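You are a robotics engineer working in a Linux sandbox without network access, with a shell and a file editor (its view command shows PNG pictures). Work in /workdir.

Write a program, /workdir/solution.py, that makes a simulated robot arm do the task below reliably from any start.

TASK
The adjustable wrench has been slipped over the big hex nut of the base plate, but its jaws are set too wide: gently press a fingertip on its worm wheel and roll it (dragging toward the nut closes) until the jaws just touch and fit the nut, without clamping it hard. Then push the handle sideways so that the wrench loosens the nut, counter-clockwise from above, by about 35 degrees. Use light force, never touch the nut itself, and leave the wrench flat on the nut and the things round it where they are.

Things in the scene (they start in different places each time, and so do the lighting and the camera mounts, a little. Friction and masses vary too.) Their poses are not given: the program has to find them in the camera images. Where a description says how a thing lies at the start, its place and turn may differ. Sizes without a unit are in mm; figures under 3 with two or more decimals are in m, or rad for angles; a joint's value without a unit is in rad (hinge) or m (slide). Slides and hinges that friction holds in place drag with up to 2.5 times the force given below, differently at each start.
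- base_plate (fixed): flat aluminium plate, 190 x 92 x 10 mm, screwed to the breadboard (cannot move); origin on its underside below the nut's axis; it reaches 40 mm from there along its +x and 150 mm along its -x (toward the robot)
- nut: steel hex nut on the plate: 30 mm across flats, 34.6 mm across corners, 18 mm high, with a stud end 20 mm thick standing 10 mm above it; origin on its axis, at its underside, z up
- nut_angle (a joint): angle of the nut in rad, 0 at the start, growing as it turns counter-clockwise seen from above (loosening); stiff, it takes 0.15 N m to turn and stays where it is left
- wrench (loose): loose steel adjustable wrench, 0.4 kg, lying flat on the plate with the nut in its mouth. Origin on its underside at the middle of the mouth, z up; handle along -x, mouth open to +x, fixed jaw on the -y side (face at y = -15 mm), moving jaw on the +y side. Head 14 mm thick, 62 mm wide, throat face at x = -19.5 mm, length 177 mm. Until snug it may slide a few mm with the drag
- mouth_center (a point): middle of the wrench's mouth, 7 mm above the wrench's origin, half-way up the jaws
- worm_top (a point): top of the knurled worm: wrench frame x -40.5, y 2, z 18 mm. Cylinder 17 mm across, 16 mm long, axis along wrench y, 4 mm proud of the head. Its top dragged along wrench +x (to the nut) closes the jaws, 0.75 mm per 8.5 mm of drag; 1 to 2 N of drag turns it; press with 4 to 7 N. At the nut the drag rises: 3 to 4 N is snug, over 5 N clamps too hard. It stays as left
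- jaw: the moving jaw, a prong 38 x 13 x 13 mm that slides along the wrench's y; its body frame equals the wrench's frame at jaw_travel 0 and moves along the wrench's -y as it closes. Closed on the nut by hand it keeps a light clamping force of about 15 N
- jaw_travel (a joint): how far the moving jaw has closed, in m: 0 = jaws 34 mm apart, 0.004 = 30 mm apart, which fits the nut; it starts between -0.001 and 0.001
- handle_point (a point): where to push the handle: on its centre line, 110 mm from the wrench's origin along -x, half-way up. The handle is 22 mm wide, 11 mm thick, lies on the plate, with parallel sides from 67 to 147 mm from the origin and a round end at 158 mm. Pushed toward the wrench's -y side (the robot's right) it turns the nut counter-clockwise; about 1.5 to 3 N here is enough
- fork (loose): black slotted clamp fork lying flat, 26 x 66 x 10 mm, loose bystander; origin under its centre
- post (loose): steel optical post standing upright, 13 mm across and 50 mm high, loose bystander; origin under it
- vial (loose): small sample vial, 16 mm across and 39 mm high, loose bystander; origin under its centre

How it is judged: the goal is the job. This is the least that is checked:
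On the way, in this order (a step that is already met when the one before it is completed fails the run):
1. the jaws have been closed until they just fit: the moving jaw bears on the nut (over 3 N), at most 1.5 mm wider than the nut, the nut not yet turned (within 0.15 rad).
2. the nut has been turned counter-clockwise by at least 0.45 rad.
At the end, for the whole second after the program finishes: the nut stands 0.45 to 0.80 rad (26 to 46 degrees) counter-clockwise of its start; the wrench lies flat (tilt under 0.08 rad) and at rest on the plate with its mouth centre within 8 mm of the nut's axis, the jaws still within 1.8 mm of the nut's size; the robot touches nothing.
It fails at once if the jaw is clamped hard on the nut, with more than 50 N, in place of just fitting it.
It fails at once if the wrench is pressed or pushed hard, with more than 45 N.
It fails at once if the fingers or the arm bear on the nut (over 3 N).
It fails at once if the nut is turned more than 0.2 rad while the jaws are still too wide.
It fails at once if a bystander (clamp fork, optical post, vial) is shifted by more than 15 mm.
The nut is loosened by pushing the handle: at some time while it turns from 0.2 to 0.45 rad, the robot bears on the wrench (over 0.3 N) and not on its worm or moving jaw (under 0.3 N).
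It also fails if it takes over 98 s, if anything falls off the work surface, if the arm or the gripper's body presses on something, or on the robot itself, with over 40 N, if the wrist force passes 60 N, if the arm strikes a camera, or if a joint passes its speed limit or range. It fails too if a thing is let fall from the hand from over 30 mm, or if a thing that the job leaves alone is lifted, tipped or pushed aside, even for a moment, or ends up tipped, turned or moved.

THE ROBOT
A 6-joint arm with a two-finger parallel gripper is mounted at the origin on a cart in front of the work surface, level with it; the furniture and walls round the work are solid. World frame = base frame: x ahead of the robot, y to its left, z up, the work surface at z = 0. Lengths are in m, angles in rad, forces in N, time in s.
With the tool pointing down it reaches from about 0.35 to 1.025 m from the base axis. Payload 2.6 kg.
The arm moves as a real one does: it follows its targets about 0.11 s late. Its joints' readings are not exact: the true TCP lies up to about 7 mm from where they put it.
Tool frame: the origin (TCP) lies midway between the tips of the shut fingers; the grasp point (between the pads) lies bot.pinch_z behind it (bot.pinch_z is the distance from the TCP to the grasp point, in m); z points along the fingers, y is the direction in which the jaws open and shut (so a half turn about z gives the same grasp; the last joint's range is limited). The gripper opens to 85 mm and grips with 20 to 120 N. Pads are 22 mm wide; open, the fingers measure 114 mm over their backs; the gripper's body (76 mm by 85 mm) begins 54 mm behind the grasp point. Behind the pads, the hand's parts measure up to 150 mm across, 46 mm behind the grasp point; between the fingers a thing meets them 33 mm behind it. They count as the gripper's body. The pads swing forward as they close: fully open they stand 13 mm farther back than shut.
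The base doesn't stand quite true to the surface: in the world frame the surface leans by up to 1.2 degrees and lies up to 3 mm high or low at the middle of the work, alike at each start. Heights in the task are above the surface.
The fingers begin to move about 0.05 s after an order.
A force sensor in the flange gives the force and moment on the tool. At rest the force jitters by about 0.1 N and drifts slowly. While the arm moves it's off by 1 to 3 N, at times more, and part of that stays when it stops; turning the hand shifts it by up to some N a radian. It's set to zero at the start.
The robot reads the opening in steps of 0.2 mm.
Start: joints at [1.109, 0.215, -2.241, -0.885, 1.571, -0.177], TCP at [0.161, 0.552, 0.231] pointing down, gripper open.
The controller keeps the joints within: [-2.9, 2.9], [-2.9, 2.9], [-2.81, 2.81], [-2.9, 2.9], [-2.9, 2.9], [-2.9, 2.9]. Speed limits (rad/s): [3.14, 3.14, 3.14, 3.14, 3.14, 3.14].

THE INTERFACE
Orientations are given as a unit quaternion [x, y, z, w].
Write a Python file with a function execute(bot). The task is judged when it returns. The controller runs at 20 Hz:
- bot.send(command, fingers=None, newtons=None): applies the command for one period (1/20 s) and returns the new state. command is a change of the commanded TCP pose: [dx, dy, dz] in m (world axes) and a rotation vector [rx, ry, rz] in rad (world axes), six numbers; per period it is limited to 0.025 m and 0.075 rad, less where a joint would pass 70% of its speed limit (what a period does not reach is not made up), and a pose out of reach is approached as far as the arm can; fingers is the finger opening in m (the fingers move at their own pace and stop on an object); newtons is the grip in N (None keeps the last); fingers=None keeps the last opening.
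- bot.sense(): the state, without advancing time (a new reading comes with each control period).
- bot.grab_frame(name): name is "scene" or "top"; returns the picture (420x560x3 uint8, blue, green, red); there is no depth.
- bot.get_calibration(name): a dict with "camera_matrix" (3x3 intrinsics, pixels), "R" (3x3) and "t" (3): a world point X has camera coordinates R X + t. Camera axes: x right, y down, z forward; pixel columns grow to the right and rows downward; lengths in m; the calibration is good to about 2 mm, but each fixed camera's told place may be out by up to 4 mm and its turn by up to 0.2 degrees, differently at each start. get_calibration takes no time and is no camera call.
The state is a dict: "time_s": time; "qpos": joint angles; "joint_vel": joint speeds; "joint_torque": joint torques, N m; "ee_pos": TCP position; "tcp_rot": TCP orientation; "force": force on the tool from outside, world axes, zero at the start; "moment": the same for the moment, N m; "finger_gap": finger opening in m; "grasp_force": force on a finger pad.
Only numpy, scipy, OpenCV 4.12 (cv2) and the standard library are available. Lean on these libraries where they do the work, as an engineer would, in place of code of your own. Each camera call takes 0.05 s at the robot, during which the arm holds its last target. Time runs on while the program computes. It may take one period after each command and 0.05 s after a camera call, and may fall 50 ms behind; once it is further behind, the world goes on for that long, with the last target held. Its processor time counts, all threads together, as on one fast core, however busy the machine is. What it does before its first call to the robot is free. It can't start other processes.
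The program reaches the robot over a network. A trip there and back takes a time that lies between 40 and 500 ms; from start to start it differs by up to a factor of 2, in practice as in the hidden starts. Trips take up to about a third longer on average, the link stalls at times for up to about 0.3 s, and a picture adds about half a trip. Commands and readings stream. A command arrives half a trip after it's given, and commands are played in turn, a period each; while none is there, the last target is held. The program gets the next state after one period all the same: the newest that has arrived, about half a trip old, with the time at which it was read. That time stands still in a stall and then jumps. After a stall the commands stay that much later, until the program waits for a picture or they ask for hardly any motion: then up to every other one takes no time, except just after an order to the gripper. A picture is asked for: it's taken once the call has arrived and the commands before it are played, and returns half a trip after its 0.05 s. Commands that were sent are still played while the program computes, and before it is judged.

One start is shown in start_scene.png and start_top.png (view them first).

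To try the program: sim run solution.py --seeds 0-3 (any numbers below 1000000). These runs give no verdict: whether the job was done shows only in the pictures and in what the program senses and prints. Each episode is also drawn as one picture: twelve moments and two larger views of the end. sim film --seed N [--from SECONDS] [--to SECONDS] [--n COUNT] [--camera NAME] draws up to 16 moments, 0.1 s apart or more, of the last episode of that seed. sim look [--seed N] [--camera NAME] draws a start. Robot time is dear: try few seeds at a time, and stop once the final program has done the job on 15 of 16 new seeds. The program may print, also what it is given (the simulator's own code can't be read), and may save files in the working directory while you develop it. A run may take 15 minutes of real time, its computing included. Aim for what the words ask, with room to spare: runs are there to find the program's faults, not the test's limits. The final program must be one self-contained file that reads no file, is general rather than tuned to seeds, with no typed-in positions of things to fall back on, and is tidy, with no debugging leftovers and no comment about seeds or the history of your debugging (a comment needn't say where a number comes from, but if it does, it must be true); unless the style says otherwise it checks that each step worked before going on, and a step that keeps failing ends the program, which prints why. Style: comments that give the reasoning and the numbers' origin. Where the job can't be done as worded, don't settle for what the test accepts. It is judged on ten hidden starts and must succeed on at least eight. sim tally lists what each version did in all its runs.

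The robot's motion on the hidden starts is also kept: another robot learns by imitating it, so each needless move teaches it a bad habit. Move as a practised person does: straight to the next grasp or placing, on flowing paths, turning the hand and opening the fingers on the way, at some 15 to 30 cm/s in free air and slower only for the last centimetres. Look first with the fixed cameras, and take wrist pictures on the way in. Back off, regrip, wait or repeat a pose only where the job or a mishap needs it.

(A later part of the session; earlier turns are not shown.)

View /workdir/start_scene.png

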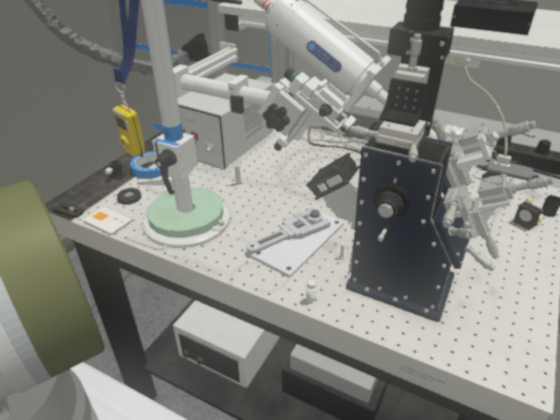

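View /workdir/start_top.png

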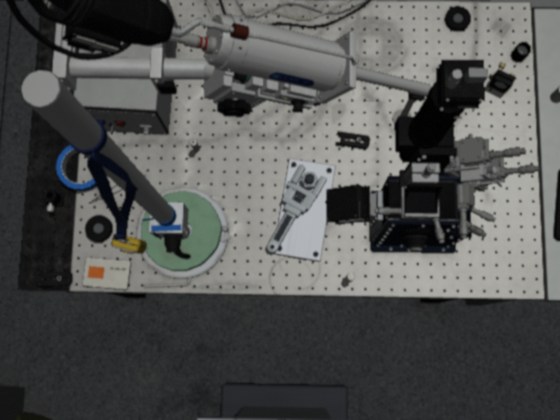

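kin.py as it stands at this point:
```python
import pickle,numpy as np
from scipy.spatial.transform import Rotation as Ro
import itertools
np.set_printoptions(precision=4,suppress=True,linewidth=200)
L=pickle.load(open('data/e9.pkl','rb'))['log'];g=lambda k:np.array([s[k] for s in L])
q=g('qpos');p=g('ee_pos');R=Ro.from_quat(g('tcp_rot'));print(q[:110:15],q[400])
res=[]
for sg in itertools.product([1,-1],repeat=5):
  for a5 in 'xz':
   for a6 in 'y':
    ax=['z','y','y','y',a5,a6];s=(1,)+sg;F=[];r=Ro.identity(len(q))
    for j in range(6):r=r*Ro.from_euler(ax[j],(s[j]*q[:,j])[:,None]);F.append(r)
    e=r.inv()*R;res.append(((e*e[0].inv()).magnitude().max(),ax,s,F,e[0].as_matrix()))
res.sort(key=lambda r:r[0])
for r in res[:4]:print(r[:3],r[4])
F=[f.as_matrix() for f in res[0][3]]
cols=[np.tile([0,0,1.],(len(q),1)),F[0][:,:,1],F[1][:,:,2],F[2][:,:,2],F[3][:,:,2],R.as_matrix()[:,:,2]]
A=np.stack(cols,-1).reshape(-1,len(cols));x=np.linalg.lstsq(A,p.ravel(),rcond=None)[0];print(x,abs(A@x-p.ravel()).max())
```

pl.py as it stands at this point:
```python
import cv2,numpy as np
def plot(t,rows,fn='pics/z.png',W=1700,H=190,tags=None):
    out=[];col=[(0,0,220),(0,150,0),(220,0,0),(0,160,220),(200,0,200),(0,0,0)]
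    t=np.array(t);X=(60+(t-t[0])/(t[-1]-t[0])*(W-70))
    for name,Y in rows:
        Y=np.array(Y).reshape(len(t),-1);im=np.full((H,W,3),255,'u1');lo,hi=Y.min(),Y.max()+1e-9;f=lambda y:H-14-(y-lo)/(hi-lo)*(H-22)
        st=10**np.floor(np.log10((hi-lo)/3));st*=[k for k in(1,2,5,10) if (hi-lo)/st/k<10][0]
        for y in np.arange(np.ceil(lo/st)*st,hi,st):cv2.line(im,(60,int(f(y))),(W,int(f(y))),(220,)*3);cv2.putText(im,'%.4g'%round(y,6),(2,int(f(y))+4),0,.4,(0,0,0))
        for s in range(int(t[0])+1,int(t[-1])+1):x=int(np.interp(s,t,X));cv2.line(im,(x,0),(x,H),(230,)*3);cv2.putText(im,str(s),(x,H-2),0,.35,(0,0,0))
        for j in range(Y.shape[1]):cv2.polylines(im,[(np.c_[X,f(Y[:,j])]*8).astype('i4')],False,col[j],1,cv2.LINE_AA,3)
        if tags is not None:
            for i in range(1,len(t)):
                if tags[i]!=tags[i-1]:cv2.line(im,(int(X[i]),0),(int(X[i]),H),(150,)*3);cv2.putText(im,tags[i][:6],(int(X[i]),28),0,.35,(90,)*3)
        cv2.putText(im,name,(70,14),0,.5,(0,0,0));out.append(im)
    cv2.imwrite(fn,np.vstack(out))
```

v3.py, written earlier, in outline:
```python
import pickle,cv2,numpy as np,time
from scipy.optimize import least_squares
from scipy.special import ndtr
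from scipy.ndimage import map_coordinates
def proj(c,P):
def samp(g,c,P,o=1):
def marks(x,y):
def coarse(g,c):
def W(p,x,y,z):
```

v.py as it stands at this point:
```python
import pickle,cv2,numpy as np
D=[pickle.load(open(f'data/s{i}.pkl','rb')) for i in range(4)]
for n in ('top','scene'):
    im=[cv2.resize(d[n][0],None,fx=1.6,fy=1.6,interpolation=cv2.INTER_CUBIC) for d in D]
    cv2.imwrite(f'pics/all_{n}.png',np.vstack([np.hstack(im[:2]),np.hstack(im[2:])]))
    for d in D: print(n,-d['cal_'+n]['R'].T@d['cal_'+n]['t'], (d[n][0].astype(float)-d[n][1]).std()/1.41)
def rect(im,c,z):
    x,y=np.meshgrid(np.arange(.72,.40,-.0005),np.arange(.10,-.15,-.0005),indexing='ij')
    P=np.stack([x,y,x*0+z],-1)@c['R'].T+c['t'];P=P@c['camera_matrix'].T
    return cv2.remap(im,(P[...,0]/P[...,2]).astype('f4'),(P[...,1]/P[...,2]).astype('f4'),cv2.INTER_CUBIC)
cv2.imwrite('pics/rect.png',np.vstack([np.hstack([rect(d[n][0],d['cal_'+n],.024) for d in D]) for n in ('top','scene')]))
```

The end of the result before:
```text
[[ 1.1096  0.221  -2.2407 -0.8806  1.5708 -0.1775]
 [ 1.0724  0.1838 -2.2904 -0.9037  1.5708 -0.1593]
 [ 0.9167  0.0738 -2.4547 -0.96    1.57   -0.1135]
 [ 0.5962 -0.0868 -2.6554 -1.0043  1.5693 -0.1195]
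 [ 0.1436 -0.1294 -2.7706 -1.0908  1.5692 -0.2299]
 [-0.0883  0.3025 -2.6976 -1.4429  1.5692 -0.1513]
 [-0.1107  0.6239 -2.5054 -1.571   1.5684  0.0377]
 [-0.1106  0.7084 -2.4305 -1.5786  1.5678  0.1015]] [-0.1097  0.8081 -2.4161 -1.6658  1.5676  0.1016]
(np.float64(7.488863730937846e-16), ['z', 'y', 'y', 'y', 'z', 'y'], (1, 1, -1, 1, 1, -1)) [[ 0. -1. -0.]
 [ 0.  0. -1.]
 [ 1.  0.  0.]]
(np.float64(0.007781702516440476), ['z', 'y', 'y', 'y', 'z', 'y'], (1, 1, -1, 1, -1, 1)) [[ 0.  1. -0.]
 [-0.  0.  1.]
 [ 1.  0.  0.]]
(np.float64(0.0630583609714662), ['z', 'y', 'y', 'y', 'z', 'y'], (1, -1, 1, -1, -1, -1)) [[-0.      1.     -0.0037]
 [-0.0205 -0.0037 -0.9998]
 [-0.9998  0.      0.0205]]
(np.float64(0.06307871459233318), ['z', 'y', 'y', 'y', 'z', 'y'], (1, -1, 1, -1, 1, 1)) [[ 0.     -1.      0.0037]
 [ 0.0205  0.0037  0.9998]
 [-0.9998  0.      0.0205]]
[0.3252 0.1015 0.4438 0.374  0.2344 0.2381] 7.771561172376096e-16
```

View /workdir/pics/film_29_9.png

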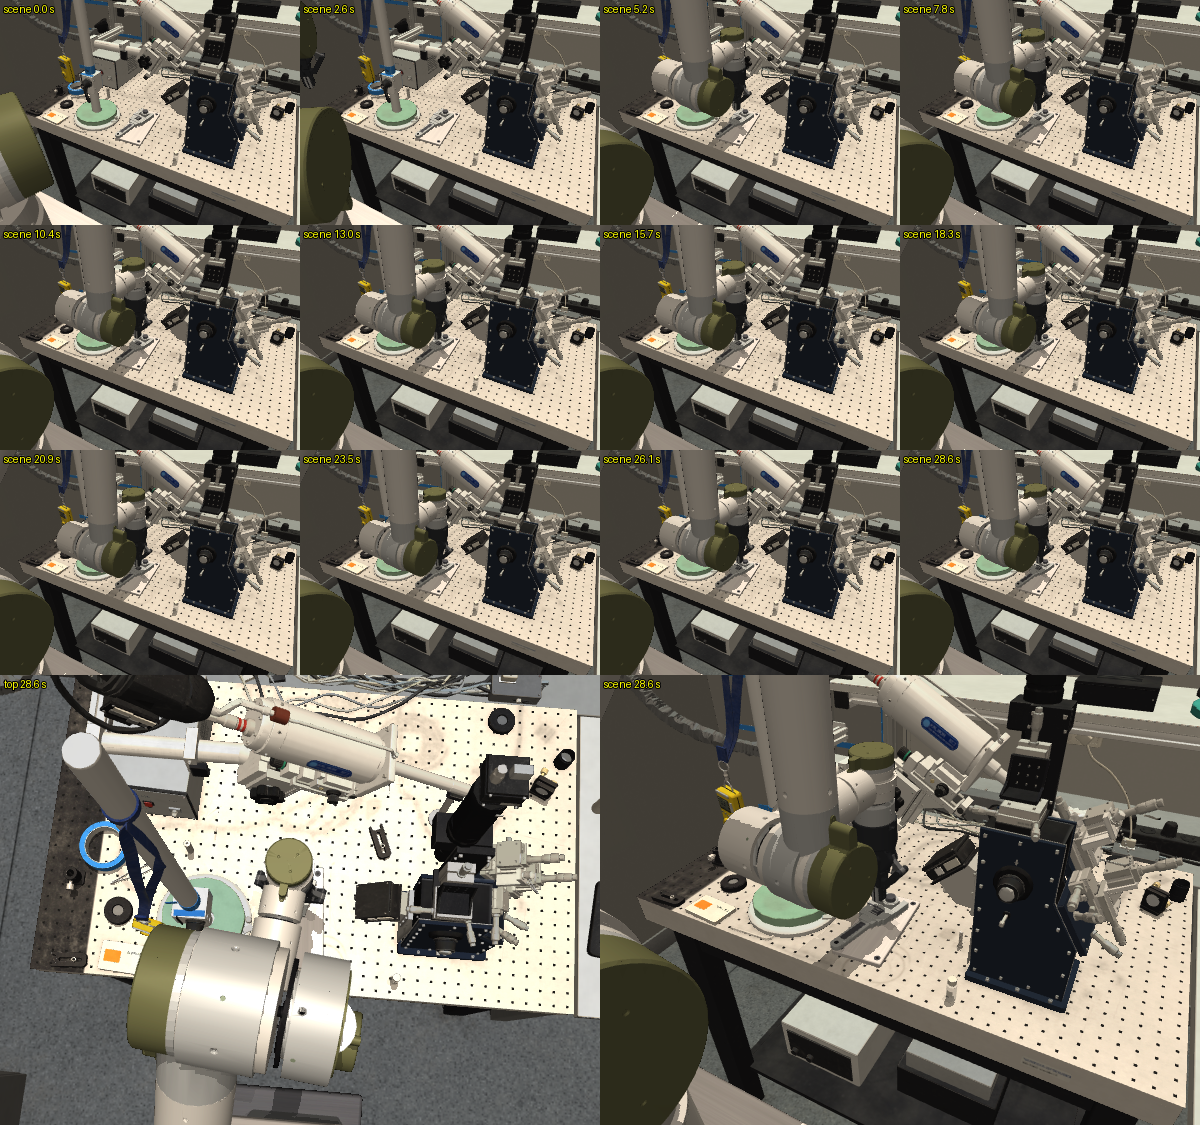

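```bash
cd /workdir; cat > kin.py <<'E'
import pickle,numpy as np
from scipy.spatial.transform import Rotation as Ro
np.set_printoptions(precision=4,suppress=True,linewidth=200)
E=np.array([[0,-1,0],[0,0,-1],[1,0,0.]])
AX=np.array([[0,0,1],[0,1,0],[0,-1,0],[0,1,0],[0,0,1],[0,-1,0.]])
def fk(q,full=False):
    F=[];r=np.eye(3)
    for j in range(6):r=r@Ro.from_rotvec(AX[j]*q[j]).as_matrix();F.append(r)
    R=r@E;p2=np.array([0,0,.3252]);p3=p2+.4438*F[1][:,2];p4=p3+.374*F[2][:,2];p5=p4+.1015*F[0][:,1];p6=p5+.2344*F[3][:,2];p=p6+.2381*R[:,2]
    O=[p2,p2,p3,p4,p5,p6];J=np.array([np.r_[np.cross(F[j]@AX[j],p-O[j]),F[j]@AX[j]] for j in range(6)]).T
    return (p,R,J,O,F) if full else (p,R,J)
def ik(p,R,q):
    q=np.array(q,float)
    for i in range(12):
        a,B,J=fk(q);e=np.r_[p-a,Ro.from_matrix(R@B.T).as_rotvec()];q+=np.linalg.solve(J,e)
        if abs(e).max()<1e-6:break
    return q
E
cat > a1.py <<'E'
from kin import *;from pl import plot
d=pickle.load(open('data/e9.pkl','rb'));L=d['log'][340:];g=lambda k:np.array([s[k] for s in L])
q=g('qpos');qc=np.array([ik(s['cmd'],Ro.from_quat(s['cR']).as_matrix(),s['qpos']) for s in L]);print(fk(q[0])[2]);print(q[0]-qc[0])
F=g('force');M=g('moment');F-=F[:15].mean(0);M-=M[:15].mean(0);T=g('joint_torque')
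plot(g('time_s'),[('F',F),('M',M),('p',(g('ee_pos')-g('ee_pos')[0])*1e3),('q-qc mrad',((q-qc)-(q-qc)[0])*1e3),('q',(q-q[0]).clip(-.01,.012)*1e3),('tau',T-T[:15].mean(0))],tags=g('tag'),H=220)
L=d['log'][160:355];F=g('force');print(F.std(0),np.diff(F,axis=0).std(0)/1.41,g('moment').std(0),np.diff(g('joint_torque'),axis=0).std(0)/1.41,np.diff(g('ee_pos'),axis=0).std(0))
E
python3 a1.py
```

View /workdir/pics/z.png

```text
[[-0.0425 -0.2973  0.6049 -0.2342  0.0261 -0.    ]
 [ 0.5346  0.0327 -0.0666  0.0258  0.2367  0.    ]
 [ 0.     -0.5267  0.2087 -0.2369 -0.0007 -0.    ]
 [ 0.      0.1095 -0.1095  0.1095  0.9939  0.01  ]
 [ 0.      0.994  -0.994   0.994  -0.1095 -0.0041]
 [ 1.      0.      0.      0.      0.0104 -0.9999]]
[ 0.0046 -0.0084 -0.0052 -0.0072 -0.003   0.0046]
[0.2245 0.2712 0.246 ] [0.192  0.1666 0.1755] [0.0072 0.0075 0.0068] [0.051  0.0685 0.0556 0.0636 0.0528 0.0571] [0. 0. 0.]
```

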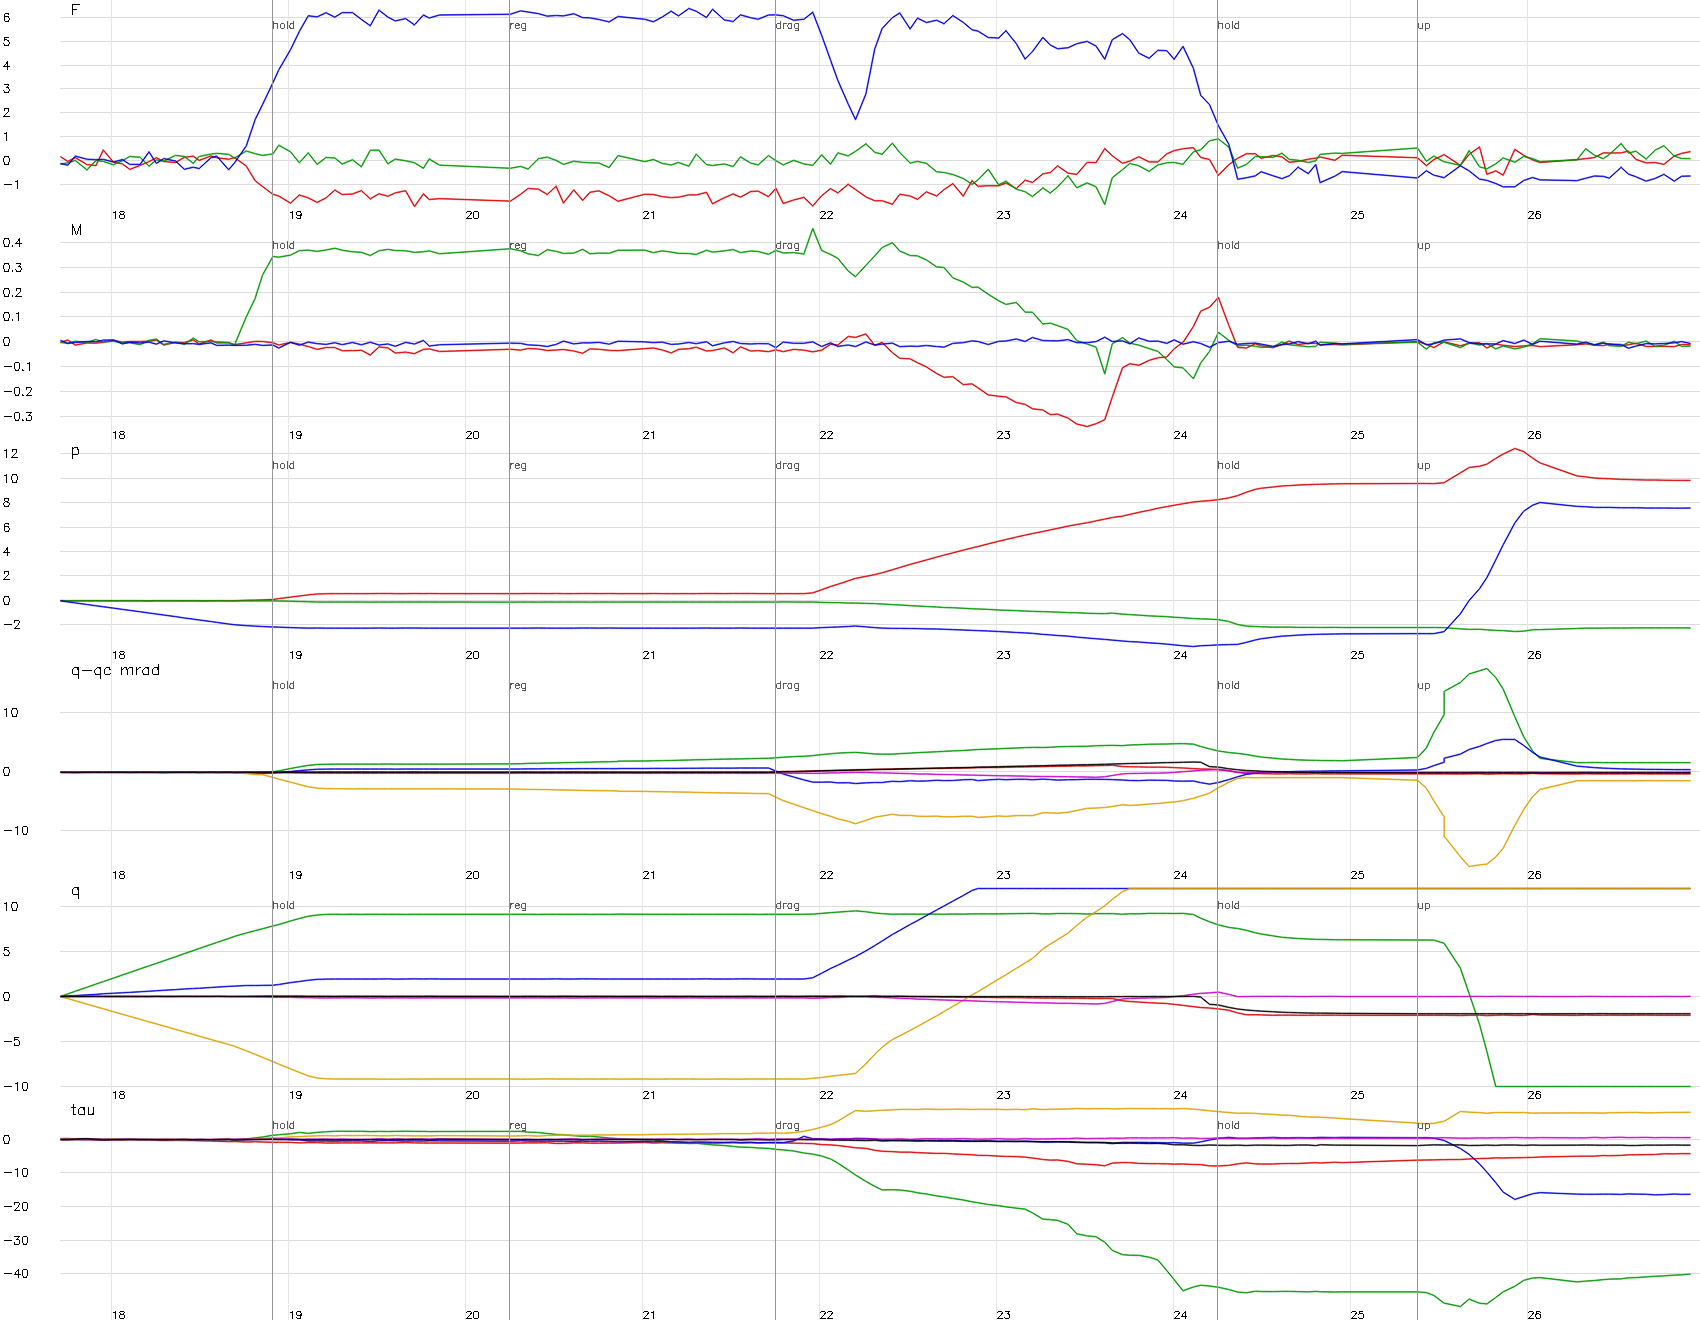

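```bash
cd /workdir; cat > a2.py <<'E'
from kin import *;from v3 import *
import itertools
d=pickle.load(open('data/e9.pkl','rb'));c=d['cal_scene'];o=[];S=16
pose=np.load('data/poses.npy')[9]
for p in d['pics']:
    s=p['s'];R=Ro.from_quat(s['tcp_rot']).as_matrix();u=np.array([246,192])
    im=cv2.resize((((p['scene']/255)**.7)*255).astype('u1')[u[1]:u[1]+40,u[0]:u[0]+30],None,fx=S,fy=S,interpolation=cv2.INTER_CUBIC);raw=im.copy()
    f=lambda P:tuple(((proj(c,P)-u+.5)*S).astype(int))
    V=np.array(list(itertools.product([-.011,.011],[-.008,.008],[0,-.0375])))
    for a,b in itertools.combinations(V,2):
        if (a!=b).sum()==1:cv2.line(im,f(s['ee_pos']+R@a),f(s['ee_pos']+R@b),(0,0,255))
    for P in((-40.5,2,18),(-1.5,1,28)):cv2.circle(im,f(W(pose,*map(np.array,P))),4,(0,255,0),-1)
    o.append(np.vstack([raw,im]))
cv2.imwrite('pics/z.png',np.hstack(o))
E
python3 a2.py
```

View /workdir/pics/z.png

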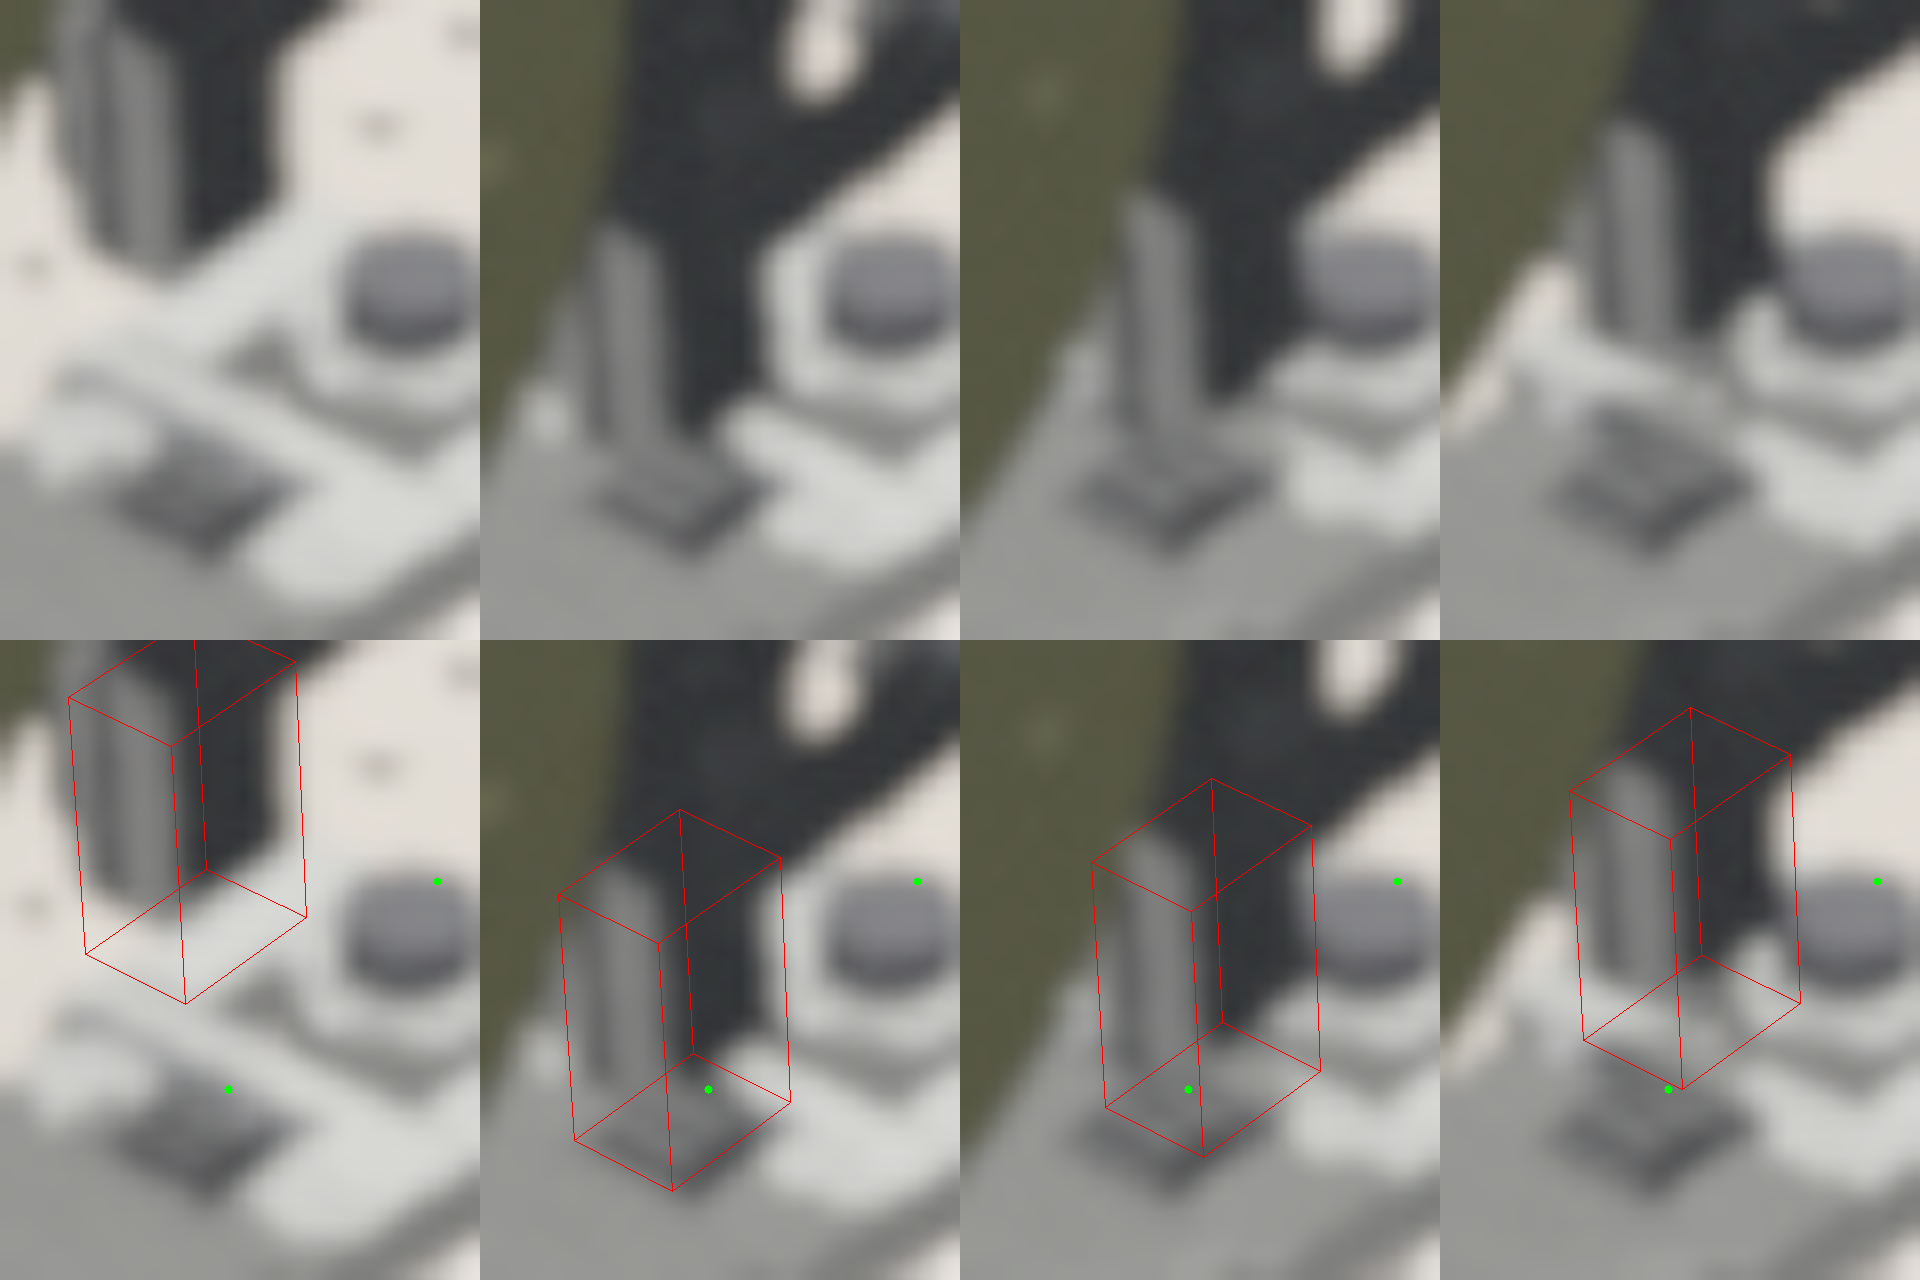

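```bash
cd /workdir; cat > a3.py <<'E'
from v3 import *
np.set_printoptions(precision=2,suppress=True,linewidth=200)
D=[pickle.load(open(f'data/s{i}.pkl','rb')) for i in range(28)];PP=np.load('data/poses.npy')
def avg(n,f,A,B):
    a,b=np.meshgrid(A,B);I=[samp(d[n][0].mean(2),d['cal_'+n],f(a,b)/1e3,3).astype('f4') for d in D];I=[i/i.mean() for i in I];m=np.mean(I,0);J=[]
    for i in I:
        _,w=cv2.findTransformECC(m,i,np.eye(2,3,dtype='f4'),cv2.MOTION_TRANSLATION,(3,60,1e-5),None,15);J.append(cv2.warpAffine(i,w,i.shape[::-1],flags=17,borderMode=1))
    o=cv2.cvtColor(np.clip(np.mean(J,0).clip(0)**.7*150,0,255).astype('u1'),8)
    for i in range(0,len(A),40):
        cv2.putText(o,'%d'%A[i],(i-12,12),0,.35,(0,0,255))
        for j in range(0,len(B),40):cv2.circle(o,(i,j),1,(0,0,255),-1);cv2.putText(o,'%d'%B[j],(2,j+4),0,.35,(0,0,255))
    return o
Y=np.arange(-20,-190,-.25)
cv2.imwrite('pics/z.png',np.hstack([avg('top',lambda y,x:np.stack([x,y,0*y+150],-1),Y,np.arange(630,420,-.25))]+[avg('scene',lambda y,z:np.stack([0*y+X,y,z],-1),Y,np.arange(250,40,-.25)) for X in(500,530)]))
E=[]
for d,p0 in zip(D,PP):
    g=d['scene'][0].mean(2);c=d['cal_scene'];r=[]
    for lo,hi,z in((-60,-22,15),(-138,-70,11),(-160,-139,11),(-160,-70,11)):
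        x,y=np.meshgrid(np.arange(lo,hi*1.),np.arange(-20,21.));m=marks(x,y);k=m<4;x,y,m=x[k],y[k],ndtr(m[k]/2.5);m-=m.mean();m/=np.linalg.norm(m)
        def res(p):
            v=samp(g,c,W([*p,p0[2]],x,y,z));v-=v.mean();return v/np.linalg.norm(v)-m
        st=r[0] if r else min((p0[:2]+np.array([a,b])*.002 for a in range(-8,9) for b in range(-6,7)),key=lambda p:(res(p)**2).sum())
        r.append(least_squares(res,st,x_scale=.001).x)
    cs,sn=np.cos(p0[2]),np.sin(p0[2]);Rm=np.array([[cs,sn],[-sn,cs]])
    E.append(np.r_[p0[2],(r[0]-p0[:2])*1e3,np.concatenate([Rm@(a-r[0])*1e3 for a in r[1:]])])
E=np.array(E);print(E[E[:,0].argsort()],E.mean(0),E.std(0),sep='\n')
E
python3 a3.py
```

View /workdir/pics/z.png

```text
[[-0.73 -2.58 -9.36  0.    2.18  0.16  2.4   0.09  2.2 ]
 [-0.73  1.1   2.02 -0.5   2.29 -0.74  2.53 -0.6   2.31]
 [-0.72 -4.13 -1.98 -0.07  1.83  0.07  1.54  0.01  1.79]
 [-0.71  4.13  0.23 -1.09  2.06 -0.92  1.85 -1.03  2.04]
 [-0.7   1.66 -1.83 -1.53  2.1  -2.66  2.04 -2.07  2.1 ]
 [-0.61  1.77 -0.11  0.01  1.79 -1.    2.03 -0.49  1.82]
 [-0.59 -2.81 -5.44 -0.27  2.09 -0.01  1.98 -0.14  2.07]
 [-0.55 -3.83 -7.5   0.01  2.2   0.33  2.46  0.15  2.23]
 [-0.5   1.84  1.81 -1.04  2.   -1.4   2.34 -1.23  2.04]
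 [-0.43 -8.92 -7.44  0.03  1.87 -0.83  1.57 -0.41  1.83]
 [-0.42  0.93 -1.01  0.3   1.55  0.1   1.92  0.16  1.6 ]
 [-0.39 -2.97  1.92  0.34  2.01  0.82  2.42  0.54  2.05]
 [-0.3  -0.79 -1.76  0.87  2.18  1.    2.44  0.9   2.22]
 [-0.28 -1.3  -7.32  0.83  2.49  0.77  2.77  0.77  2.52]
 [-0.26 -2.97  0.87  0.27  1.69 -0.22  1.88  0.03  1.73]
 [-0.26  1.91  1.09 -0.67  2.47 -1.42  2.5  -1.04  2.48]
 [-0.23  2.46 -0.61  0.7   1.97  0.14  2.02  0.43  1.98]
 [-0.21 -6.56  0.47  0.47  1.66 -0.05  2.27  0.18  1.73]
 [-0.21  0.13 -0.61  1.27  1.8   1.13  1.84  1.2   1.81]
 [-0.17 -3.67 -6.38  0.46  2.62  1.    3.46  0.89  2.69]
 [-0.12 -5.91  1.19  0.65  1.84  0.97  2.01  0.79  1.85]
 [-0.09  2.35 -7.15  1.11  1.78  0.4   1.91  0.69  1.81]
 [-0.09 -7.97 -0.2   0.96  1.9   1.43  2.12  1.15  1.91]
 [-0.07 -3.54 -0.85  0.55  1.92  0.01  1.91  0.29  1.92]
 [-0.03 -6.96 -4.41  1.88  2.31  1.47  3.4   1.63  2.45]
 [-0.03 -3.49 -3.01  0.48  2.23  0.42  2.76  0.45  2.29]
 [ 0.19  1.76 -2.48  0.78  1.53 -0.57  1.67  0.04  1.56]
 [ 0.21 -8.24 -2.64  2.67  1.61  2.78  1.61  2.7   1.61]]
[-0.32 -2.02 -2.23  0.34  2.    0.11  2.2   0.22  2.02]
[0.27 3.66 3.29 0.86 0.28 1.07 0.48 0.93 0.29]
```

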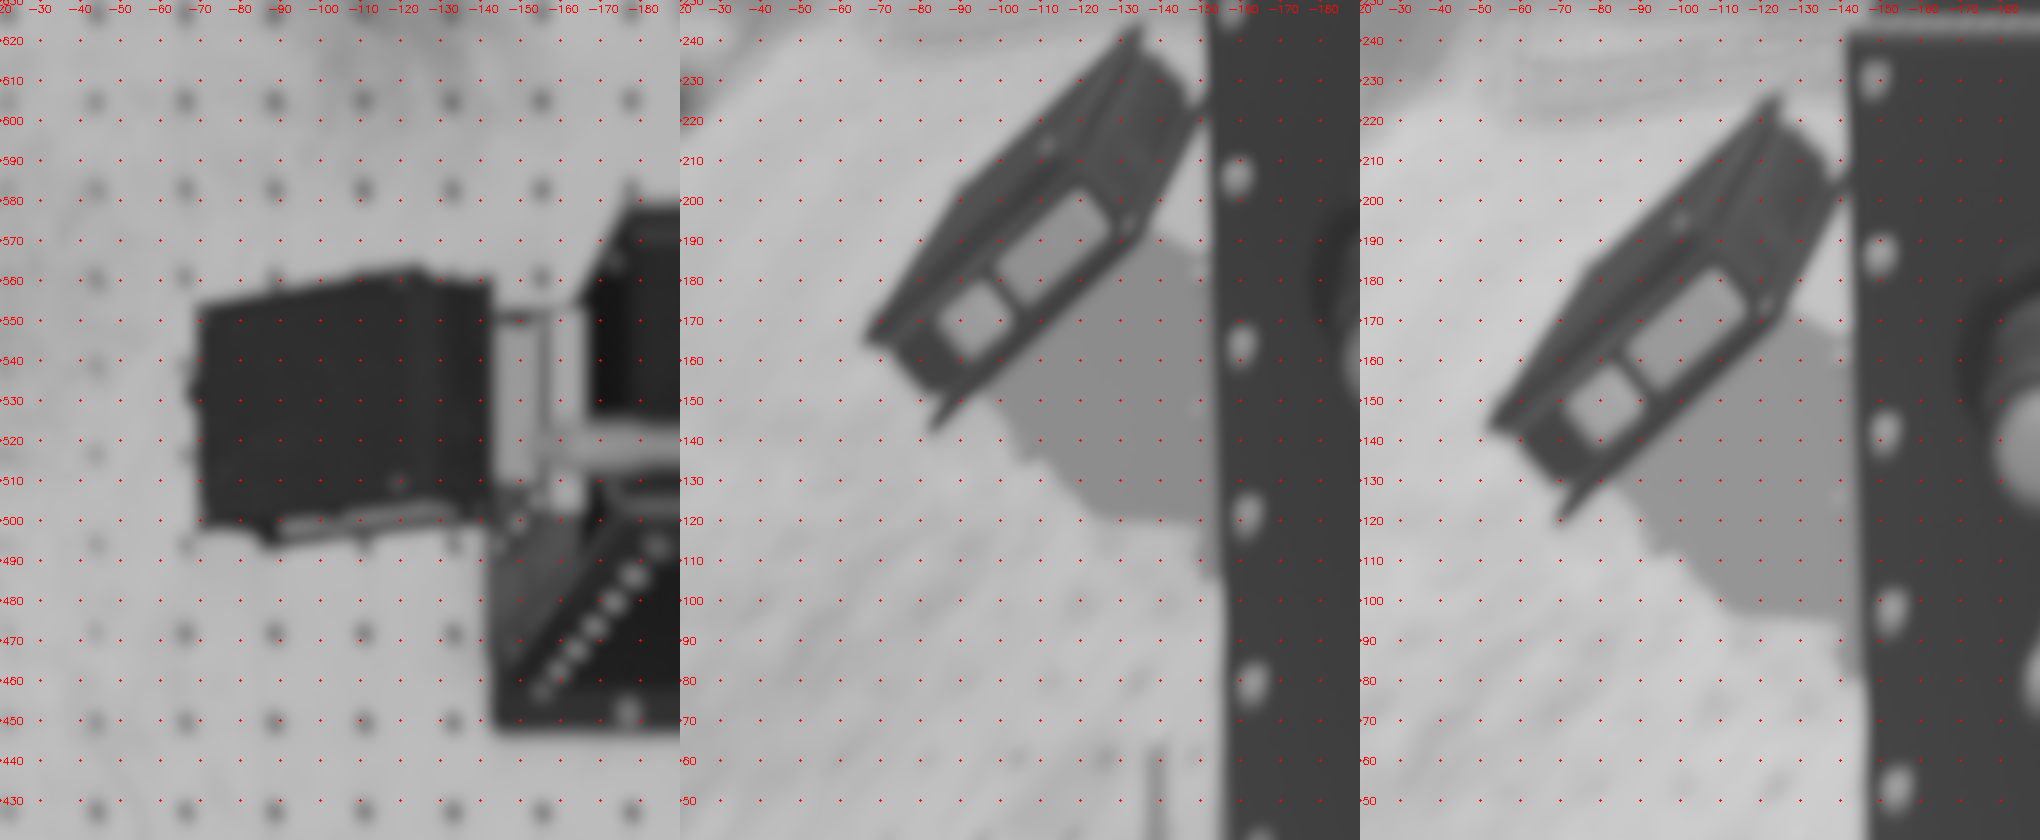

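```bash
cd /workdir; cat > solution.py <<'E'
"""Close an adjustable wrench on a nut by rolling its worm, then loosen the nut.

1. Both cameras find the wrench by its dark markings.
2. The shut fingers come in above it and the scene camera sights them.  Seeing worm and
   fingertip with the same camera cancels the errors of that camera and of the joints.
3. The fingertip glides down the camera's line of sight, which leads to the worm whatever
   its true distance, until the force sensor feels it.
4. The fingertip's long edge rolls the worm, stroke after stroke, until the drag rises.
5. The fingers step beside the handle and push it round the nut.

Units: m, rad, N, s.
"""
import itertools

import cv2
import numpy as np
from scipy.interpolate import CubicSpline
from scipy.ndimage import map_coordinates
from scipy.optimize import least_squares
from scipy.spatial.transform import Rotation, Slerp
from scipy.special import ndtr

MM = 1e-3
DEG = np.pi / 180
DT = 0.05
UP = np.array([0.0, 0.0, 1.0])

# The wrench, in its own frame, from the task's description.
PLATE_TOP = 10 * MM
WORM_TOP = np.array([-40.5, 2.0, 18.0]) * MM
NUT_AXIS = np.array([-2.0, 0.0, 0.0]) * MM      # the drag seats the throat on the nut's corner
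HANDLE_HALF_WIDTH = 11 * MM

# The shut fingertips: half sizes along tool x (half a pad's width) and y (one finger).
TIP_X, TIP_Y = 11 * MM, 7.5 * MM

# The arm: link lengths fitted to its own readings.
WRIST_LINK = 0.2344         # joint 4 to the tool's axis
TOOL_LENGTH = 0.2381        # from there to the TCP
SENSOR_LEVER = 0.2          # force sensor to TCP
LAG = 0.25                  # from a command to the reading of its effect: servo plus network

# Rolling the worm.
PRESS = 5.5                 # middle of the 4 to 7 N asked for
STIFFNESS = 20 / MM         # of the fingertip on the worm, as measured
STROKE_HALF = 7.5 * MM      # keeps the contact 3.5 mm inside both ends of the fingertip's edge
ROLL_SPEED = 6 * MM
EDGE_PITCH = 4 * DEG        # lifts the edge's front end over the nut, which is as high as the worm
SNUG_RISE = 1.0
MAX_STROKES = 8

# Pushing the handle.
PUSH_RADIUS = 110 * MM
PUSH_HEIGHT = 4 * MM        # lowest corner of the fingers above the plate
TURN = 36 * DEG

# The rig that is built round the work place, as (low corner, high corner), triangulated
# from the two cameras.  It only serves to keep the hand clear.
KEEP_OUT = np.array([
    [[0.497, -0.20, 0.158], [0.558, -0.067, 0.19]],     # slanted head on the tower: its edge,
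    [[0.497, -0.20, 0.140], [0.558, -0.080, 0.24]],     # its body
    [[0.497, -0.20, 0.110], [0.558, -0.098, 0.14]],     # and its bracket
    [[0.450, -0.30, 0.000], [0.580, -0.135, 0.30]],     # tower
    [[0.675, -0.20, 0.100], [0.800, 0.200, 0.50]],      # instrument behind the work
    [[0.435, 0.165, 0.100], [0.530, 0.280, 0.27]],      # clamp and meter on the pole
    [[0.475, 0.177, 0.000], [0.520, 0.222, 0.85]],      # pole
])
# The shut hand and the wrist as balls in the tool frame: x, y, z, radius.
HAND = np.array([[0, 0, -0.02, 0.014], [0, 0, -0.05, 0.032],
                 [0, 0.049, -0.085, 0.016], [0, -0.049, -0.085, 0.016]]
                + [[0, 0, -z, 0.042] for z in np.arange(0.10, 0.27, 0.02)])
CLEARANCE = 18 * MM


class StepFailed(Exception):
    """A step did not work, and going on could do harm."""


def unit(v):
    return v / np.linalg.norm(v)


def yawed(angle):
    return Rotation.from_rotvec(angle * UP)


# ---------------------------------------------------------------- vision

class View:
    """A grey picture together with its camera's calibration."""

    def __init__(self, bot, name):
        calibration = bot.get_calibration(name)
        self.K, self.R, self.t = (np.asarray(calibration[k]) for k in ("camera_matrix", "R", "t"))
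        self.centre = -self.R.T @ self.t
        self.grey = bot.grab_frame(name).astype(np.float32) @ np.full(3, 1 / 3)

    def sample(self, points):
        """Brightness where the world points appear."""
        p = (points @ self.R.T + self.t) @ self.K.T
        return map_coordinates(self.grey, [p[..., 1] / p[..., 2], p[..., 0] / p[..., 2]],
                               order=1, mode="nearest")


def marking_distance(x, y):
    """Signed distance to the dark markings, in the wrench's frame; measured in top pictures."""
    x, y = x / MM, y / MM
    return MM * np.minimum.reduce([
        np.hypot(x, y) - 10,                                    # stud
        np.maximum(abs(x + 40.5) - 9.5, abs(y - 2) - 10),       # worm in its window
        np.maximum(abs(x + 106.5) - 27, abs(y) - 5.5),          # inlay of the handle
        np.hypot(x + 147.5, y) - 3.5])                          # hanging hole


def normalised(values):
    values = values - values.mean()
    return values / (np.linalg.norm(values) + 1e-9)


def search_wrench(view):
    """Rough origin and yaw: match the markings in a plan view of the work place."""
    cell, half, middle = 2.5 * MM, 36, 70 * MM      # the template is centred on the wrench's middle
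    x, y = np.meshgrid(np.arange(0.33, 0.76, cell), np.arange(-0.22, 0.25, cell), indexing="ij")
    plan = view.sample(np.dstack([x, y, np.full_like(x, PLATE_TOP + 14 * MM)])).astype(np.float32)
    u, v = np.mgrid[-half:half + 1, -half:half + 1] * cell
    matches = []
    for yaw in np.arange(-80, 61, 4) * DEG:
        c, s = np.cos(yaw), np.sin(yaw)
        distance = marking_distance(c * u + s * v - middle, c * v - s * u)
        scores = cv2.matchTemplate(plan, ndtr(distance / cell).astype(np.float32), cv2.TM_CCOEFF_NORMED,
                                   mask=(distance < 6 * MM).astype(np.float32))
        _, score, _, (j, i) = cv2.minMaxLoc(np.nan_to_num(scores, posinf=0, neginf=0))
        matches.append((score, x[i + half, 0] + middle * c, y[0, j + half] + middle * s, yaw))
    _, x0, y0, yaw = max(matches)
    return np.array([x0, y0, PLATE_TOP]), yaw


def fit_wrench(view, origin, yaw):
    """Origin and yaw to a fraction of a pixel, and how well the markings correlate (0 to 1)."""
    patches = []
    for first, last, height in ((-56, -24, 15), (-156, -74, 11)):       # worm, handle
        x, y = np.mgrid[first:last:1.5, -18:19:1.5] * MM
        distance = marking_distance(x, y)
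        near = distance < 4 * MM
        points = np.column_stack([x[near], y[near], np.full(near.sum(), height * MM)])
        patches.append((points, normalised(ndtr(distance[near] / (2.2 * MM)))))   # a pixel of blur

    def misfit(p):
        turn, place = yawed(yaw + p[2] * DEG).as_matrix(), origin + [p[0] * MM, p[1] * MM, 0]
        return np.concatenate([normalised(view.sample(place + points @ turn.T)) - expected
                               for points, expected in patches])

    # The two cameras can disagree by more than a marking's width, so try a grid of starts.
    starts = itertools.product(range(-18, 19, 3), range(-15, 16, 3), [0])
    start = min(starts, key=lambda p: np.sum(misfit(p) ** 2))
    fit = least_squares(misfit, np.array(start, float), ftol=1e-4)
    return origin + [fit.x[0] * MM, fit.x[1] * MM, 0], yaw + fit.x[2] * DEG, 1 - fit.cost / len(patches)


def sight_fingertip(view, tcp, rot):
    """Shift, across the line of sight, from the TCP as read to the TCP as seen, and its score.

    The black back of the right finger faces the camera.  Its two sides and its lower end
    are steps to something brighter, even where the background lies in shadow.
    """
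    along, across = np.linspace(-20, -4, 9) * MM, np.linspace(-7, 7, 9) * MM
    back = np.full(9, TIP_Y)
    edges = np.array([np.column_stack([np.full(9, TIP_X), back, along]),
                      np.column_stack([np.full(9, -TIP_X), back, along]),
                      np.column_stack([across, back, np.zeros(9)])])
    outward = np.array([[[2.5, 0, 0]], [[-2.5, 0, 0]], [[0, 0, 2.5]]]) * MM
    inside, outside = (tcp + (edges + sign * outward) @ rot.as_matrix().T for sign in (-1, 1))
    ray = unit(tcp - view.centre)
    right = unit(np.cross(ray, UP))
    plane = np.array([right, np.cross(right, ray)])
    shift = np.zeros(3)
    for step in (0.8 * MM, 0.06 * MM):
        shifts = shift + step * np.mgrid[-24:25, -24:25].reshape(2, -1).T @ plane
        dark, bright = (view.sample(p + shifts[:, None, None]).mean(axis=2) for p in (inside, outside))
        score = np.cbrt(np.prod(np.maximum(bright - dark, 0), axis=1))
        shift = shifts[np.argmax(score)]
    return shift, score.max()


# ---------------------------------------------------------------- postures

def hand_rotation(yaw, lean, pitch):
    """Fingers down with tool x along the wrench, the hand leaning to its left and pitched back."""
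    return Rotation.from_euler("ZXY", [yaw, np.pi - lean, pitch])


def clearance(tcp, rot):
    """Least distance between the hand and the rig."""
    centres = (tcp + rot.apply(HAND[:, :3]))[:, None]
    gaps = centres - np.clip(centres, KEEP_OUT[:, 0], KEEP_OUT[:, 1])
    return np.min(np.linalg.norm(gaps, axis=2) - HAND[:, 3:])


def roomiest(options, pose_of):
    """The first option that leaves the hand its clearance, or else the one that comes closest."""
    return max(options, key=lambda option: min(clearance(*pose_of(option)), CLEARANCE))


def rolling_tcp(worm, rot, travel):
    """TCP that puts the fingertip's low, left edge on the worm, `travel` past the edge's middle."""
    return worm + rot.apply([travel, TIP_Y, 0])


def rolling_rotation(worm, yaw):
    """Some lean is always wanted: it picks the edge and takes the wrist out of the camera's way."""
    options = [hand_rotation(yaw + twist * DEG, lean * DEG, EDGE_PITCH)
               for twist in (0, 6, 12, 18) for lean in (10, 8, 12, 14, 16, 18, 20, 22)]
    return roomiest(options, lambda rot: (rolling_tcp(worm, rot, 0), rot))


def pushing_pose(nut, yaw, lean, pitch, gap=0.0):
    """Pose with the fingertip's nearest corner `gap` from the left side of the handle."""
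    corners = hand_rotation(0, lean, pitch).apply(
        [[x, y, 0] for x in (-TIP_X, TIP_X) for y in (-TIP_Y, TIP_Y)])
    _, nearest, lowest = corners.min(axis=0)
    place = [-PUSH_RADIUS, HANDLE_HALF_WIDTH + gap - nearest, PUSH_HEIGHT - lowest]
    return nut + yawed(yaw).apply(place), hand_rotation(yaw, lean, pitch)


def pushing_tilt(nut, yaw):
    """Least lean and pitch that keep the hand clear beside a handle that points along `yaw`."""
    options = sorted(itertools.product(np.arange(0, 17, 2) * DEG, np.arange(-16, 13, 2) * DEG),
                     key=lambda tilt: np.hypot(tilt[0] - 4 * DEG, tilt[1]))
    return np.array(roomiest(options, lambda tilt: pushing_pose(nut, yaw, *tilt)))
E
cat > a4.py <<'E'
from solution import *;from kin import fk,ik;import pickle,time
np.set_printoptions(precision=1,suppress=True,linewidth=200)
class B:
    def __init__(s,d,im=None):s.d=d;s.im=im
    def get_calibration(s,n):return s.d['cal_'+n]
    def grab_frame(s,n):return s.d[n][0] if s.im is None else s.im
if __name__=='__main__':
  for i in range(28):
    b=B(pickle.load(open(f'data/s{i}.pkl','rb')));t=time.process_time();top=View(b,'top');sc=View(b,'scene')
    o,y,q=fit_wrench(top,*search_wrench(top));o2,y2,q2=fit_wrench(sc,o,y);t=time.process_time()-t
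    w=o+yawed(y).apply(WORM_TOP);w2=o2+yawed(y2).apply(WORM_TOP);r=rolling_rotation(w,y);e=r.as_euler('ZXY')
    t0=pushing_tilt(o,y);t1=pushing_tilt(o,y+TURN)
    print(i,w[:2]*1e3,'%.0f q %.2f %.2f dy %.1f t %.2f'%(y/DEG,q,q2,(y2-y)/DEG,t),(w2-w)[:2]*1e3,'tw %.0f lean %.0f cl %.0f'%((e[0]-y)/DEG,180-e[1]/DEG,1e3*min(clearance(rolling_tcp(w,r,k),r) for k in(-.009,.008))),t0/DEG,t1/DEG,'%.0f'%(1e3*clearance(*pushing_pose(o,y+TURN,*t1))))
  d=pickle.load(open('data/e9.pkl','rb'))
  for p in d['pics']:
    s,q=sight_fingertip(View(B(d,p['scene']),'scene'),p['s']['ee_pos'],Rotation.from_quat(p['s']['tcp_rot']));print(s*1e3,q)
E
python3 a4.py; python3 - <<'E'
import pickle,numpy as np
L=pickle.load(open('/workdir/data/e9.pkl','rb'))['log'];F=np.array([s['force'] for s in L]);M=np.array([s['moment'] for s in L])
print(F[370:412].mean(0)-F[330:360].mean(0),M[370:412].mean(0)-M[330:360].mean(0))
E
```

```text
0 [579.5  -5. ] -2 q 0.95 0.94 dy -1.6 t 0.24 [-3.6 -2.8] tw 180 lean 170 cl 24 [4. 0.] [ 16. -16.] 18
1 [559.2 -10.8] -5 q 0.95 0.94 dy -1.2 t 0.25 [ 2.5 -7. ] tw 180 lean 170 cl 18 [4. 0.] [ 16. -16.] 16
2 [535.3  49.1] -5 q 0.95 0.94 dy -1.2 t 0.24 [-7.7  0. ] tw 180 lean 170 cl 35 [4. 0.] [4. 0.] 42
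3 [602.9 -16. ] -22 q 0.95 0.95 dy -1.3 t 0.24 [-2.7  2.2] tw 180 lean 170 cl 24 [4. 0.] [ 16. -10.] 18
4 [565.6  26.4] -24 q 0.97 0.94 dy -0.9 t 0.24 [ 1.2 -0.8] tw 180 lean 170 cl 50 [4. 0.] [4. 0.] 39
5 [592.2  12.1] -12 q 0.95 0.95 dy -1.1 t 0.24 [ 0.6 -0.4] tw 180 lean 170 cl 38 [4. 0.] [ 8. -2.] 19
6 [568.7 -28.7] -29 q 0.97 0.95 dy -1.4 t 0.25 [1.5 2.2] tw 180 lean 160 cl 16 [4. 0.] [16. 12.] 17
7 [559.   48.7] -2 q 0.95 0.93 dy -1.6 t 0.24 [-6.4 -4.1] tw 180 lean 170 cl 37 [4. 0.] [4. 0.] 32
8 [560.  -34.3] -40 q 0.97 0.95 dy -1.3 t 0.25 [4.  0.8] tw 180 lean 158 cl 15 [4. 0.] [8. 6.] 18
9 [538.  40.] -12 q 0.97 0.95 dy -1.2 t 0.23 [-6.4  0.6] tw 180 lean 170 cl 42 [4. 0.] [4. 0.] 42
10 [576.5 -33.3] -35 q 0.93 0.94 dy -1.2 t 0.25 [1.6 0.3] tw 180 lean 158 cl 13 [4. 0.] [16. 10.] 18
11 [537.8 -34.1] -17 q 0.95 0.93 dy -1.4 t 0.24 [-0.6 -1.6] tw 180 lean 158 cl 12 [4. 0.] [12. 10.] 20
12 [554.   23.5] -34 q 0.96 0.95 dy -1.3 t 0.24 [-2.7 -5. ] tw 180 lean 170 cl 50 [4. 0.] [4. 0.] 50
13 [546.1  23.1] -4 q 0.91 0.95 dy -1.3 t 0.24 [-3.6 -0.6] tw 180 lean 170 cl 45 [4. 0.] [ 6. -2.] 19
14 [544.7  46.3] 11 q 0.93 0.92 dy -1.1 t 0.23 [ 1.5 -2.4] tw -180 lean 170 cl 43 [4. 0.] [ 4. -2.] 20
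15 [574.9 -16. ] -16 q 0.97 0.95 dy -1.7 t 0.23 [-1.  -7.1] tw 180 lean 168 cl 17 [4. 0.] [ 16. -16.] 17
16 [575.6 -21.8] -42 q 0.97 0.95 dy -1.5 t 0.24 [1.1 2.4] tw 180 lean 170 cl 16 [4. 0.] [6. 0.] 19
17 [554.4  50.5] -13 q 0.96 0.96 dy -1.2 t 0.24 [ 2.6 -0.3] tw 180 lean 170 cl 31 [0. 0.] [4. 0.] 50
18 [587.1 -36.1] -42 q 0.97 0.95 dy -1.4 t 0.25 [-2.4 -9.1] tw 198 lean 158 cl 18 [4. 0.] [12.  6.] 18
19 [593.7  33.1] -24 q 0.96 0.93 dy -1.1 t 0.25 [-8.9 -7. ] tw 180 lean 170 cl 33 [4. 0.] [4. 0.] 45
20 [576.6  43.1] -15 q 0.94 0.92 dy -1.7 t 0.24 [1.4 1.6] tw 180 lean 170 cl 43 [4. 0.] [4. 0.] 43
21 [590.8  13.4] -40 q 0.95 0.92 dy -1.4 t 0.24 [ 1.2 -1. ] tw 180 lean 170 cl 26 [4. 0.] [4. 0.] 46
22 [578.   69.6] 12 q 0.97 0.92 dy -1.1 t 0.24 [-7.6 -2.3] tw -180 lean 170 cl 25 [4. 0.] [4. 0.] 38
23 [506.2  17.3] -15 q 0.96 0.95 dy -1.0 t 0.25 [-3.1  1.2] tw 180 lean 170 cl 41 [4. 0.] [4. 0.] 46
24 [516.    5.8] -32 q 0.96 0.95 dy -1.4 t 0.23 [-3.9 -7.1] tw 180 lean 170 cl 36 [4. 0.] [4. 0.] 50
25 [518.7  36. ] -10 q 0.95 0.94 dy -1.9 t 0.25 [-3.3 -6.2] tw 180 lean 170 cl 47 [4. 0.] [4. 0.] 42
26 [531.6 -18.3] -41 q 0.96 0.95 dy -1.0 t 0.25 [-3.9 -1.6] tw 180 lean 170 cl 18 [4. 0.] [4. 0.] 31
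27 [540.9 -14.6] -7 q 0.96 0.95 dy -1.3 t 0.24 [-5.7  1.4] tw 180 lean 166 cl 19 [4. 0.] [ 16. -16.] 14
[4.3 3.4 7.4] 71.04753843957481
[5.2 3.5 8.1] 53.47330357048476
[6.  3.4 9. ] 46.07478638840516
[5.1 3.5 8.2] 57.22762962553075
[-1.50714808  0.03141809  6.17005072] [-0.03088751  0.36777091 -0.00232517]
```

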